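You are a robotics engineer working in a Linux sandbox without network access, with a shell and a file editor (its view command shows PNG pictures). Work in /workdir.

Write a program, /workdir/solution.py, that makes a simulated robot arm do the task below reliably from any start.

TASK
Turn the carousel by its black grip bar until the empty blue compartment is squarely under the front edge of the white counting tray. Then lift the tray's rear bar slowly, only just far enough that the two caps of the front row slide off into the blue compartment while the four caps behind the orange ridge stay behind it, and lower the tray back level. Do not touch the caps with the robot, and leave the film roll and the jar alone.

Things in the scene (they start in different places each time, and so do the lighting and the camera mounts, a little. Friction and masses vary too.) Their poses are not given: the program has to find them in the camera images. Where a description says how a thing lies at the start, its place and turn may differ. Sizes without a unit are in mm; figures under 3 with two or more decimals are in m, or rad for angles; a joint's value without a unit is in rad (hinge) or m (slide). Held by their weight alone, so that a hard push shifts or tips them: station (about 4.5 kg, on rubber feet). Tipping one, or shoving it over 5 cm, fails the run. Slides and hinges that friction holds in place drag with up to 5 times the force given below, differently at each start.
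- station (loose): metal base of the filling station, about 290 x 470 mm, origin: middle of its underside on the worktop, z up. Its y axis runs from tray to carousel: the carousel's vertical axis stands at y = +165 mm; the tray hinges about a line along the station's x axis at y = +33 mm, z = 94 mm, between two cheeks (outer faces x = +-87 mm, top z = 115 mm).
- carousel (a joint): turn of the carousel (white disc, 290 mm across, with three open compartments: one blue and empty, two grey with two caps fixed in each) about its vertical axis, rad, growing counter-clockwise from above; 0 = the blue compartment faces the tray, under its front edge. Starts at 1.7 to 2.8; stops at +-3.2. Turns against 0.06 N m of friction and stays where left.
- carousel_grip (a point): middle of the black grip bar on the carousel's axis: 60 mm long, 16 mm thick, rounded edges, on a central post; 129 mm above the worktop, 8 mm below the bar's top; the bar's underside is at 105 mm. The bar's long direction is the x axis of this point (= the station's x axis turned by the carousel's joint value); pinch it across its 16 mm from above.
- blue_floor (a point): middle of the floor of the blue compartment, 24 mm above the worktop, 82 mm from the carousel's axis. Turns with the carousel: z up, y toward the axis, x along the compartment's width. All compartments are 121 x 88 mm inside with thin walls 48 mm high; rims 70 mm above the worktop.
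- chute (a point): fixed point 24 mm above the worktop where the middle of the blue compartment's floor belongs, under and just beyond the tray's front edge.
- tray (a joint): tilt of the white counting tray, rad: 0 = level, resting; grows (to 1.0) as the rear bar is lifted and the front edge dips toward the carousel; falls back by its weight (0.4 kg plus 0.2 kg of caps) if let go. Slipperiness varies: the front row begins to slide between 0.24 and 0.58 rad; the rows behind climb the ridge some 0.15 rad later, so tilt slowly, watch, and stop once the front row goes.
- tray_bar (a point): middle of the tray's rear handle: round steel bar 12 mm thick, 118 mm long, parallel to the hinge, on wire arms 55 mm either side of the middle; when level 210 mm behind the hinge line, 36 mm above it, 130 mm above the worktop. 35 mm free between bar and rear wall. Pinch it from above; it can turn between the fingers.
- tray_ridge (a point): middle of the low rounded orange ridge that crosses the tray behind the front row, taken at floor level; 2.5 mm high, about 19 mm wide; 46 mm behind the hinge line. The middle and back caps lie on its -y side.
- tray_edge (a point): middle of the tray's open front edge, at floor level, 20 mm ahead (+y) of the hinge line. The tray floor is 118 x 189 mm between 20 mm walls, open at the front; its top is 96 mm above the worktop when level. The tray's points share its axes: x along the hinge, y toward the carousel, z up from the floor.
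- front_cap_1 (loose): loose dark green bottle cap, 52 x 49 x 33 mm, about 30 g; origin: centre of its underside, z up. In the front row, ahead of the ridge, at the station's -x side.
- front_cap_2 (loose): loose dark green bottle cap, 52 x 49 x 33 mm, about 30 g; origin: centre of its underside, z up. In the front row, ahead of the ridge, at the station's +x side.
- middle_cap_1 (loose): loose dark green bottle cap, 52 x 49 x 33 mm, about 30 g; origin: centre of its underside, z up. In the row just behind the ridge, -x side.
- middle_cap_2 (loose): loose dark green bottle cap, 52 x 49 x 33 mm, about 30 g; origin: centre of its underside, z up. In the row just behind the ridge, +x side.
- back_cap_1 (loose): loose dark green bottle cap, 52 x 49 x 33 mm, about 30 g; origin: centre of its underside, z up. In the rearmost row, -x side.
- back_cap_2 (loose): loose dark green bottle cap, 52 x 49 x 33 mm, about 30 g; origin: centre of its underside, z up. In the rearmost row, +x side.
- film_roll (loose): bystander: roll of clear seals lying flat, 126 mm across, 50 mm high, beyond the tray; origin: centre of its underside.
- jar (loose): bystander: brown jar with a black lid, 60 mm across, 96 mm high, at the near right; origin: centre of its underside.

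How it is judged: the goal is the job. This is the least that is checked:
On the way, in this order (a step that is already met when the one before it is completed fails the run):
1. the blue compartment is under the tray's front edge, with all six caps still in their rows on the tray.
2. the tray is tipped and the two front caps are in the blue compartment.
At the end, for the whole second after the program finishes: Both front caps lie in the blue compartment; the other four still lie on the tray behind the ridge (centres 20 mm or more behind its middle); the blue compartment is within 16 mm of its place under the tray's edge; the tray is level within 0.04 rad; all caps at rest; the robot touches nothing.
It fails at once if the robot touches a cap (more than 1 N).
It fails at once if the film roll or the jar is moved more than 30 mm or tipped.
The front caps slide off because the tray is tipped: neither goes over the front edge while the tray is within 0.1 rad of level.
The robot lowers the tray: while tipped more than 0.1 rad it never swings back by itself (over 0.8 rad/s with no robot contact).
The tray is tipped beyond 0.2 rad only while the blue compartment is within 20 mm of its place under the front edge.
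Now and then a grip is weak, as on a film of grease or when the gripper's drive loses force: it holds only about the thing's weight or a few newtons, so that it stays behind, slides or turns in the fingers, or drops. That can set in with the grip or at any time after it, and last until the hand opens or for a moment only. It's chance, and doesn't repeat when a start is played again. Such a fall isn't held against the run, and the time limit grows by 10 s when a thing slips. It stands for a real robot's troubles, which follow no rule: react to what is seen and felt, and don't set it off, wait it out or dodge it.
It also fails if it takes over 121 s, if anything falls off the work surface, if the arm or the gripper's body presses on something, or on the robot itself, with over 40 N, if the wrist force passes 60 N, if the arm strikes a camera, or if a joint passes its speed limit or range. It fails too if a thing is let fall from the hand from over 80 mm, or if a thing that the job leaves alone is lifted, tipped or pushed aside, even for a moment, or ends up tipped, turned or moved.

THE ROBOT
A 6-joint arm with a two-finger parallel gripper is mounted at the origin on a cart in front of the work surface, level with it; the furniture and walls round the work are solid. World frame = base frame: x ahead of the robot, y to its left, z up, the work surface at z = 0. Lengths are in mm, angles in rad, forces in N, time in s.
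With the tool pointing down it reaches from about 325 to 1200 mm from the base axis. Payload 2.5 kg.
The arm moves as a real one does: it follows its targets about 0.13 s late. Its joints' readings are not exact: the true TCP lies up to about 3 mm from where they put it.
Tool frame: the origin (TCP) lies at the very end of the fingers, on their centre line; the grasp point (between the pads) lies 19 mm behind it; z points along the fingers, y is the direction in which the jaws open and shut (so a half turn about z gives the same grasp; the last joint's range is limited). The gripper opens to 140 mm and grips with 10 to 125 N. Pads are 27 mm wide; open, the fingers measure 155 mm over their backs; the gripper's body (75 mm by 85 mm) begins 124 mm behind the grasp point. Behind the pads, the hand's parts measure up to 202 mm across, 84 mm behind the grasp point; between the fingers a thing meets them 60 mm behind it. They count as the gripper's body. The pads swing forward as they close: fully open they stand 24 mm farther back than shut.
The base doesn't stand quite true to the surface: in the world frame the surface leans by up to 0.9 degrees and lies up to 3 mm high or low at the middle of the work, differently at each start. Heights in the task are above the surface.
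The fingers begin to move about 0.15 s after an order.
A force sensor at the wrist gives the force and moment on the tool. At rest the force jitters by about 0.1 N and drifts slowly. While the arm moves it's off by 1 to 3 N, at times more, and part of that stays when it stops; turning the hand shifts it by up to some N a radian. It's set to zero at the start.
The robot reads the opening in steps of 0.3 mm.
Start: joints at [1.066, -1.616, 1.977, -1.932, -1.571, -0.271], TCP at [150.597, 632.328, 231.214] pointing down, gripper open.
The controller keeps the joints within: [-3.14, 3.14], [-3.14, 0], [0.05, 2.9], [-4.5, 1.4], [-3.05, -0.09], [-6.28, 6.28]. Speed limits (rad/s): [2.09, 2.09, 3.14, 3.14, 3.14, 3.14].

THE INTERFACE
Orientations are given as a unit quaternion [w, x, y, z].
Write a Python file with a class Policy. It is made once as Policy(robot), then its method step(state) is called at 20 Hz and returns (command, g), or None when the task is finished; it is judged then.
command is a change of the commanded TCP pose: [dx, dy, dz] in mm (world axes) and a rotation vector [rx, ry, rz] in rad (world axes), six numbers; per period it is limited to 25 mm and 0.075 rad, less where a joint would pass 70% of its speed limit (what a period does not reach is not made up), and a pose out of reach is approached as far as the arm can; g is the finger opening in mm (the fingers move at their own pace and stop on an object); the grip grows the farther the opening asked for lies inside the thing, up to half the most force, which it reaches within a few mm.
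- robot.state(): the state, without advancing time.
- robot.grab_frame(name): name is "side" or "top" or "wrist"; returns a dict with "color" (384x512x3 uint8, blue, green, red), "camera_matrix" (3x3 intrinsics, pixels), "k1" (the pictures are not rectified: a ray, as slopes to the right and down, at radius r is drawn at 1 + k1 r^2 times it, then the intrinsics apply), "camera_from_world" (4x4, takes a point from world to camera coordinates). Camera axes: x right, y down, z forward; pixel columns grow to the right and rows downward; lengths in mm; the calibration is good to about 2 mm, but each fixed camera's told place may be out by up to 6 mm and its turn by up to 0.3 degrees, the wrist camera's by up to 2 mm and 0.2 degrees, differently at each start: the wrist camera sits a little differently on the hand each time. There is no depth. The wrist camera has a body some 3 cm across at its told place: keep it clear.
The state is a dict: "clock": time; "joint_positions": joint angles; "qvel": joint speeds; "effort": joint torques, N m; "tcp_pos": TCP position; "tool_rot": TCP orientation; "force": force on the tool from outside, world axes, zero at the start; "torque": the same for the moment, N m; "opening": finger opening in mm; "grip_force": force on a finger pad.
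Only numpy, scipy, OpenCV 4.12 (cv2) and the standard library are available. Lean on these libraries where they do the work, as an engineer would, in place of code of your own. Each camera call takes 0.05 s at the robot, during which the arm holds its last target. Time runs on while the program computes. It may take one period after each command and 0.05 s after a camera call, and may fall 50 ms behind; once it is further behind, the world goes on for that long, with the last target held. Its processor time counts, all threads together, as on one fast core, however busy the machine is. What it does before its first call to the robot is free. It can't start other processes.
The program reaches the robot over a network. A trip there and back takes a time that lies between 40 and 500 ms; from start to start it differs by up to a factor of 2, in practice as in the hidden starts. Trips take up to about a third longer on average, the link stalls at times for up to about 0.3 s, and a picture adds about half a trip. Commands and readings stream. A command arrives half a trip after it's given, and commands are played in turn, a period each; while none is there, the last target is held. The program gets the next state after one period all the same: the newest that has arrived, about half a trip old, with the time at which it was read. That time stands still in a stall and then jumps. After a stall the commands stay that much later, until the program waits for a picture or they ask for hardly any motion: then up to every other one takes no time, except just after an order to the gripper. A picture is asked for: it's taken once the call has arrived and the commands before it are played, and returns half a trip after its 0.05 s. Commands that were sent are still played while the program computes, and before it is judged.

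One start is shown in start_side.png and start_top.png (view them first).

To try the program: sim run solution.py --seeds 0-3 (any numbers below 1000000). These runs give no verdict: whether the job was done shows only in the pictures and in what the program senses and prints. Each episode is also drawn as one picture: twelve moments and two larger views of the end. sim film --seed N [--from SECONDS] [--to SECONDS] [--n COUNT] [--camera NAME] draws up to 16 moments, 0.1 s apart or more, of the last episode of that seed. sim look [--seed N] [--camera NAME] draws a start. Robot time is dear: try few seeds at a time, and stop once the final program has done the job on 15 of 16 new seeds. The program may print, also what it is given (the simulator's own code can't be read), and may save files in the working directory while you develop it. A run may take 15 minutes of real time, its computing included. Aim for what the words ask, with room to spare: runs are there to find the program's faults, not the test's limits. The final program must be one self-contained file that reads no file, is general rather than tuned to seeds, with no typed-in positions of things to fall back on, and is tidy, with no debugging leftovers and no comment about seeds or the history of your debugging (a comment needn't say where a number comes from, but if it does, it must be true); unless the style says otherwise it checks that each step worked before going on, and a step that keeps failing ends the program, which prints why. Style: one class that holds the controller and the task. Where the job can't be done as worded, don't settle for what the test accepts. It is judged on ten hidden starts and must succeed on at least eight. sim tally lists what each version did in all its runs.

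View /workdir/start_side.png

View /workdir/start_top.png

```bash
cd /workdir; ls -la; sim --help; sim run --help; sim film --help; sim look --help; nproc; python3 --version
```

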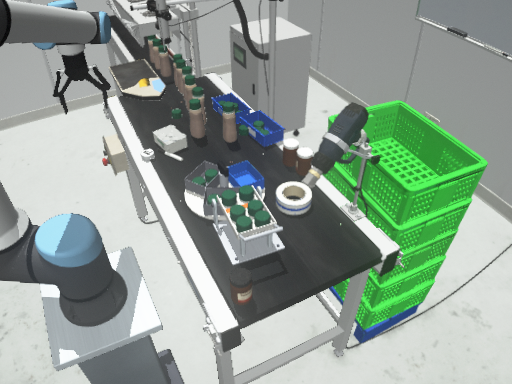

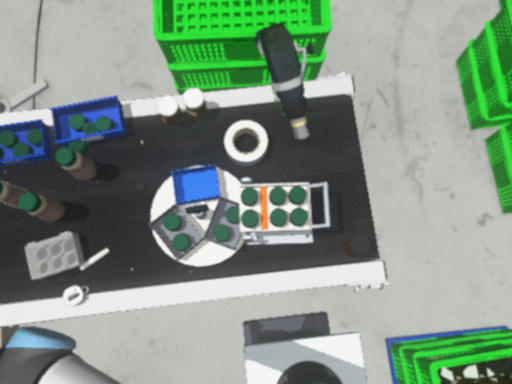

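```text
total 608
drwxr-xr-x  3 agent agent   4096 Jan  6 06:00 .
drwxr-xr-x 23 root  root    4096 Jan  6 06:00 ..
drwxr-xr-x  2 agent agent   4096 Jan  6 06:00 pics
-rw-r--r--  1 agent agent 289891 Jan  1  1970 start_side.png
-rw-r--r--  1 agent agent 319179 Jan  1  1970 start_top.png
usage: sim [-h] {run,look,film,tally} ...

positional arguments:
  {run,look,film,tally}

options:
  -h, --help            show this help message and exit
usage: sim run [-h] [--seeds SEEDS] [--film] program

positional arguments:
  program

options:
  -h, --help     show this help message and exit
  --seeds SEEDS
  --film
usage: sim film [-h] [--seed SEED] [--from START] [--to STOP] [--n N]
                [--camera CAMERA]

options:
  -h, --help       show this help message and exit
  --seed SEED
  --from START
  --to STOP
  --n N
  --camera CAMERA
usage: sim look [-h] [--seed SEED] [--camera CAMERA]

options:
  -h, --help       show this help message and exit
  --seed SEED
  --camera CAMERA
4
Python 3.13.15
```

```bash
cd /workdir; for s in 0 1 2 3; do sim look --seed $s; done; sim look --seed 0 --camera wrist; ls pics; python3 -c "import cv2,scipy,numpy;print(cv2.__version__,scipy.__version__,numpy.__version__)"; python3 -c "import matplotlib; print('mpl')"; sim tally
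```

```text
picture: /workdir/pics/look_1.png
picture: /workdir/pics/look_2.png
picture: /workdir/pics/look_3.png
picture: /workdir/pics/look_4.png
picture: /workdir/pics/look_5.png
look_1.png
look_2.png
look_3.png
look_4.png
look_5.png
4.12.0 1.16.1 2.3.5
no runs yet
Traceback (most recent call last):
  File "<string>", line 1, in <module>
    import matplotlib; print('mpl')
    ^^^^^^^^^^^^^^^^^
ModuleNotFoundError: No module named 'matplotlib'
```

View /workdir/pics/look_1.png

View /workdir/pics/look_2.png

View /workdir/pics/look_3.png

View /workdir/pics/look_5.png

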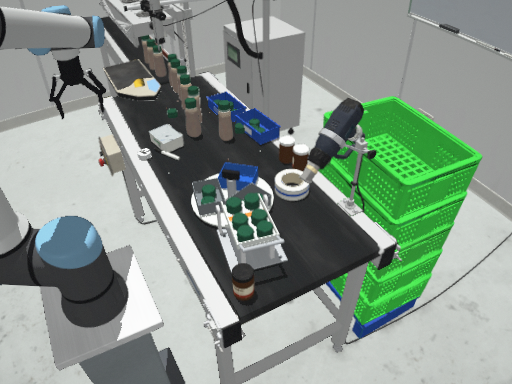

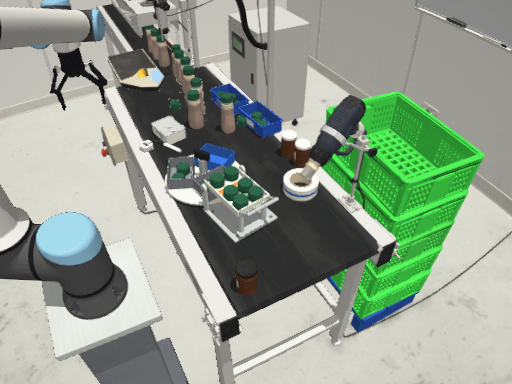

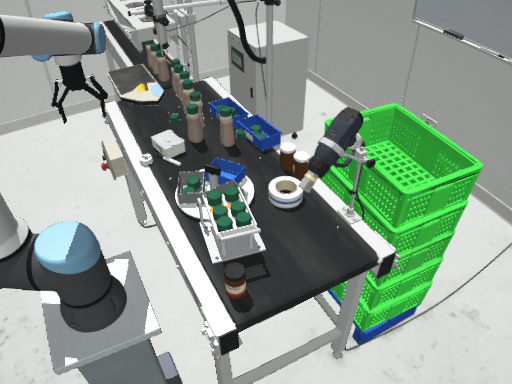

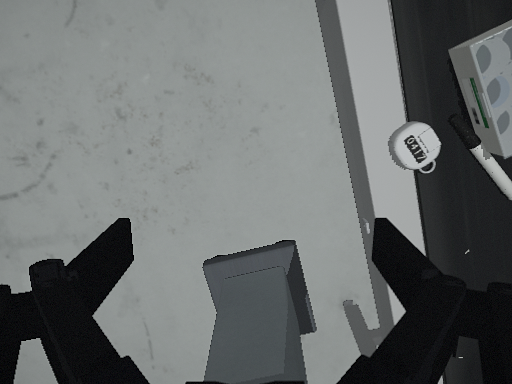

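```bash
cd /workdir; mkdir -p dev data; cat > dev/probe0.py <<'E'
import numpy as np, pickle, time, os
class Policy:
    def __init__(s, robot):
        s.r=robot
    def step(s, st):
        d={'state':st}
        for n in ('side','top','wrist'):
            d[n]=s.r.grab_frame(n); print(n, s.r.state()['clock'])
        k=len([f for f in os.listdir('/workdir/data') if f.startswith('s0_')])
        pickle.dump(d,open('/workdir/data/s0_%d.pkl'%int(time.time()*1000),'wb'))
        np.set_printoptions(precision=3,suppress=True)
        print(st)
        for n in ('side','top','wrist'):
            T=d[n]['camera_from_world']
            print(n,d[n]['camera_matrix'],d[n]['k1'],np.linalg.inv(T))
        return None
E
sim run dev/probe0.py --seeds 0-1; ls data pics
```

```text
seed 0: ran (2.79 s)
  peaks (forces smoothed over 0.04 s; joint_speed as a share of its limit): {'wrist_N': 0.04, 'joint_speed': 0.0}
  printed:
    side 0.35
    top 0.8333
    wrist 1.35
    {'clock': 0.0, 'joint_positions': array([ 1.066, -1.616,  1.977, -1.932, -1.571, -0.271]), 'qvel': array([ 0.001, -0.001, -0.003, -0.001, -0.002, -0.   ]), 'effort': array([  0.068, -40.887, -44.513,  -4.242,  -0.001,   0.005]), 'tcp_pos': array([150.597, 632.307, 231.197]), 'tool_rot': array([ 0.   ,  0.785,  0.62 , -0.   ]), 'force': array([0., 0., 0.]), 'torque': array([-0., -0.,  0.]), 'grip_force': 0.0, 'opening': 140.10699999999997}
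    side [[404.873   0.    253.295]
     [  0.    404.873 191.972]
     [  0.      0.      1.   ]] -0.13848495687303997 [[   0.878   -0.325    0.351   99.804]
     [  -0.478   -0.56     0.676 -804.778]
     [  -0.023   -0.762   -0.647  952.364]
     [   0.       0.       0.       1.   ]]
    top [[481.383   0.    253.127]
     [  0.    481.383 182.374]
     [  0.      0.      1.   ]] 0.05610317599784976 [[  -0.004   -0.977    0.215  296.693]
     [  -1.       0.006    0.006   99.427]
     [  -0.007   -0.215   -0.977 1388.409]
     [   0.       0.       0.       1.   ]]
    wrist [[366.94    0.    259.398]
     [  0.    366.94  184.491]
     [  0.      0.      1.   ]] -0.01023163598309699 [[  0.973  -0.225  -0.056 174.459]
     [ -0.232  -0.943  -0.237 711.417]
     [  0.      0.244  -0.97  454.778]
     [  0.      0.      0.      1.   ]]
seed 1: ran (2.66 s)
  peaks (forces smoothed over 0.04 s; joint_speed as a share of its limit): {'wrist_N': 0.03, 'joint_speed': 0.0}
  printed:
    side 0.3
    top 0.775
    wrist 1.225
    {'clock': 0.0, 'joint_positions': array([ 1.066, -1.616,  1.977, -1.932, -1.571, -0.271]), 'qvel': array([-0.001,  0.   , -0.002, -0.   ,  0.002,  0.002]), 'effort': array([ -0.655, -39.787, -44.751,  -4.273,  -0.003,   0.011]), 'tcp_pos': array([150.594, 632.333, 231.207]), 'tool_rot': array([-0.   ,  0.785,  0.62 ,  0.   ]), 'force': array([0., 0., 0.]), 'torque': array([0.005, 0.004, 0.002]), 'grip_force': 0.0, 'opening': 140.10699999999997}
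    side [[404.873   0.    253.295]
     [  0.    404.873 191.972]
     [  0.      0.      1.   ]] -0.13848495687303997 [[   0.886   -0.329    0.328  129.359]
     [  -0.464   -0.598    0.654 -790.996]
     [  -0.019   -0.731   -0.682  986.35 ]
     [   0.       0.       0.       1.   ]]
    top [[481.383   0.    253.127]
     [  0.    481.383 182.374]
     [  0.      0.      1.   ]] 0.05610317599784976 [[  -0.019   -0.984    0.179  313.281]
     [  -1.       0.018   -0.008  101.463]
     [   0.004   -0.179   -0.984 1384.214]
     [   0.       0.       0.       1.   ]]
    wrist [[366.94    0.    259.398]
     [  0.    366.94  184.491]
     [  0.      0.      1.   ]] -0.01023163598309699 [[  0.973  -0.225  -0.056 174.459]
     [ -0.232  -0.943  -0.237 711.417]
     [  0.      0.244  -0.97  454.778]
     [  0.      0.      0.      1.   ]]
2 run
data:
s0_1799215347959.pkl
s0_1799215348368.pkl

pics:
look_1.png
look_2.png
look_3.png
look_4.png
look_5.png
```

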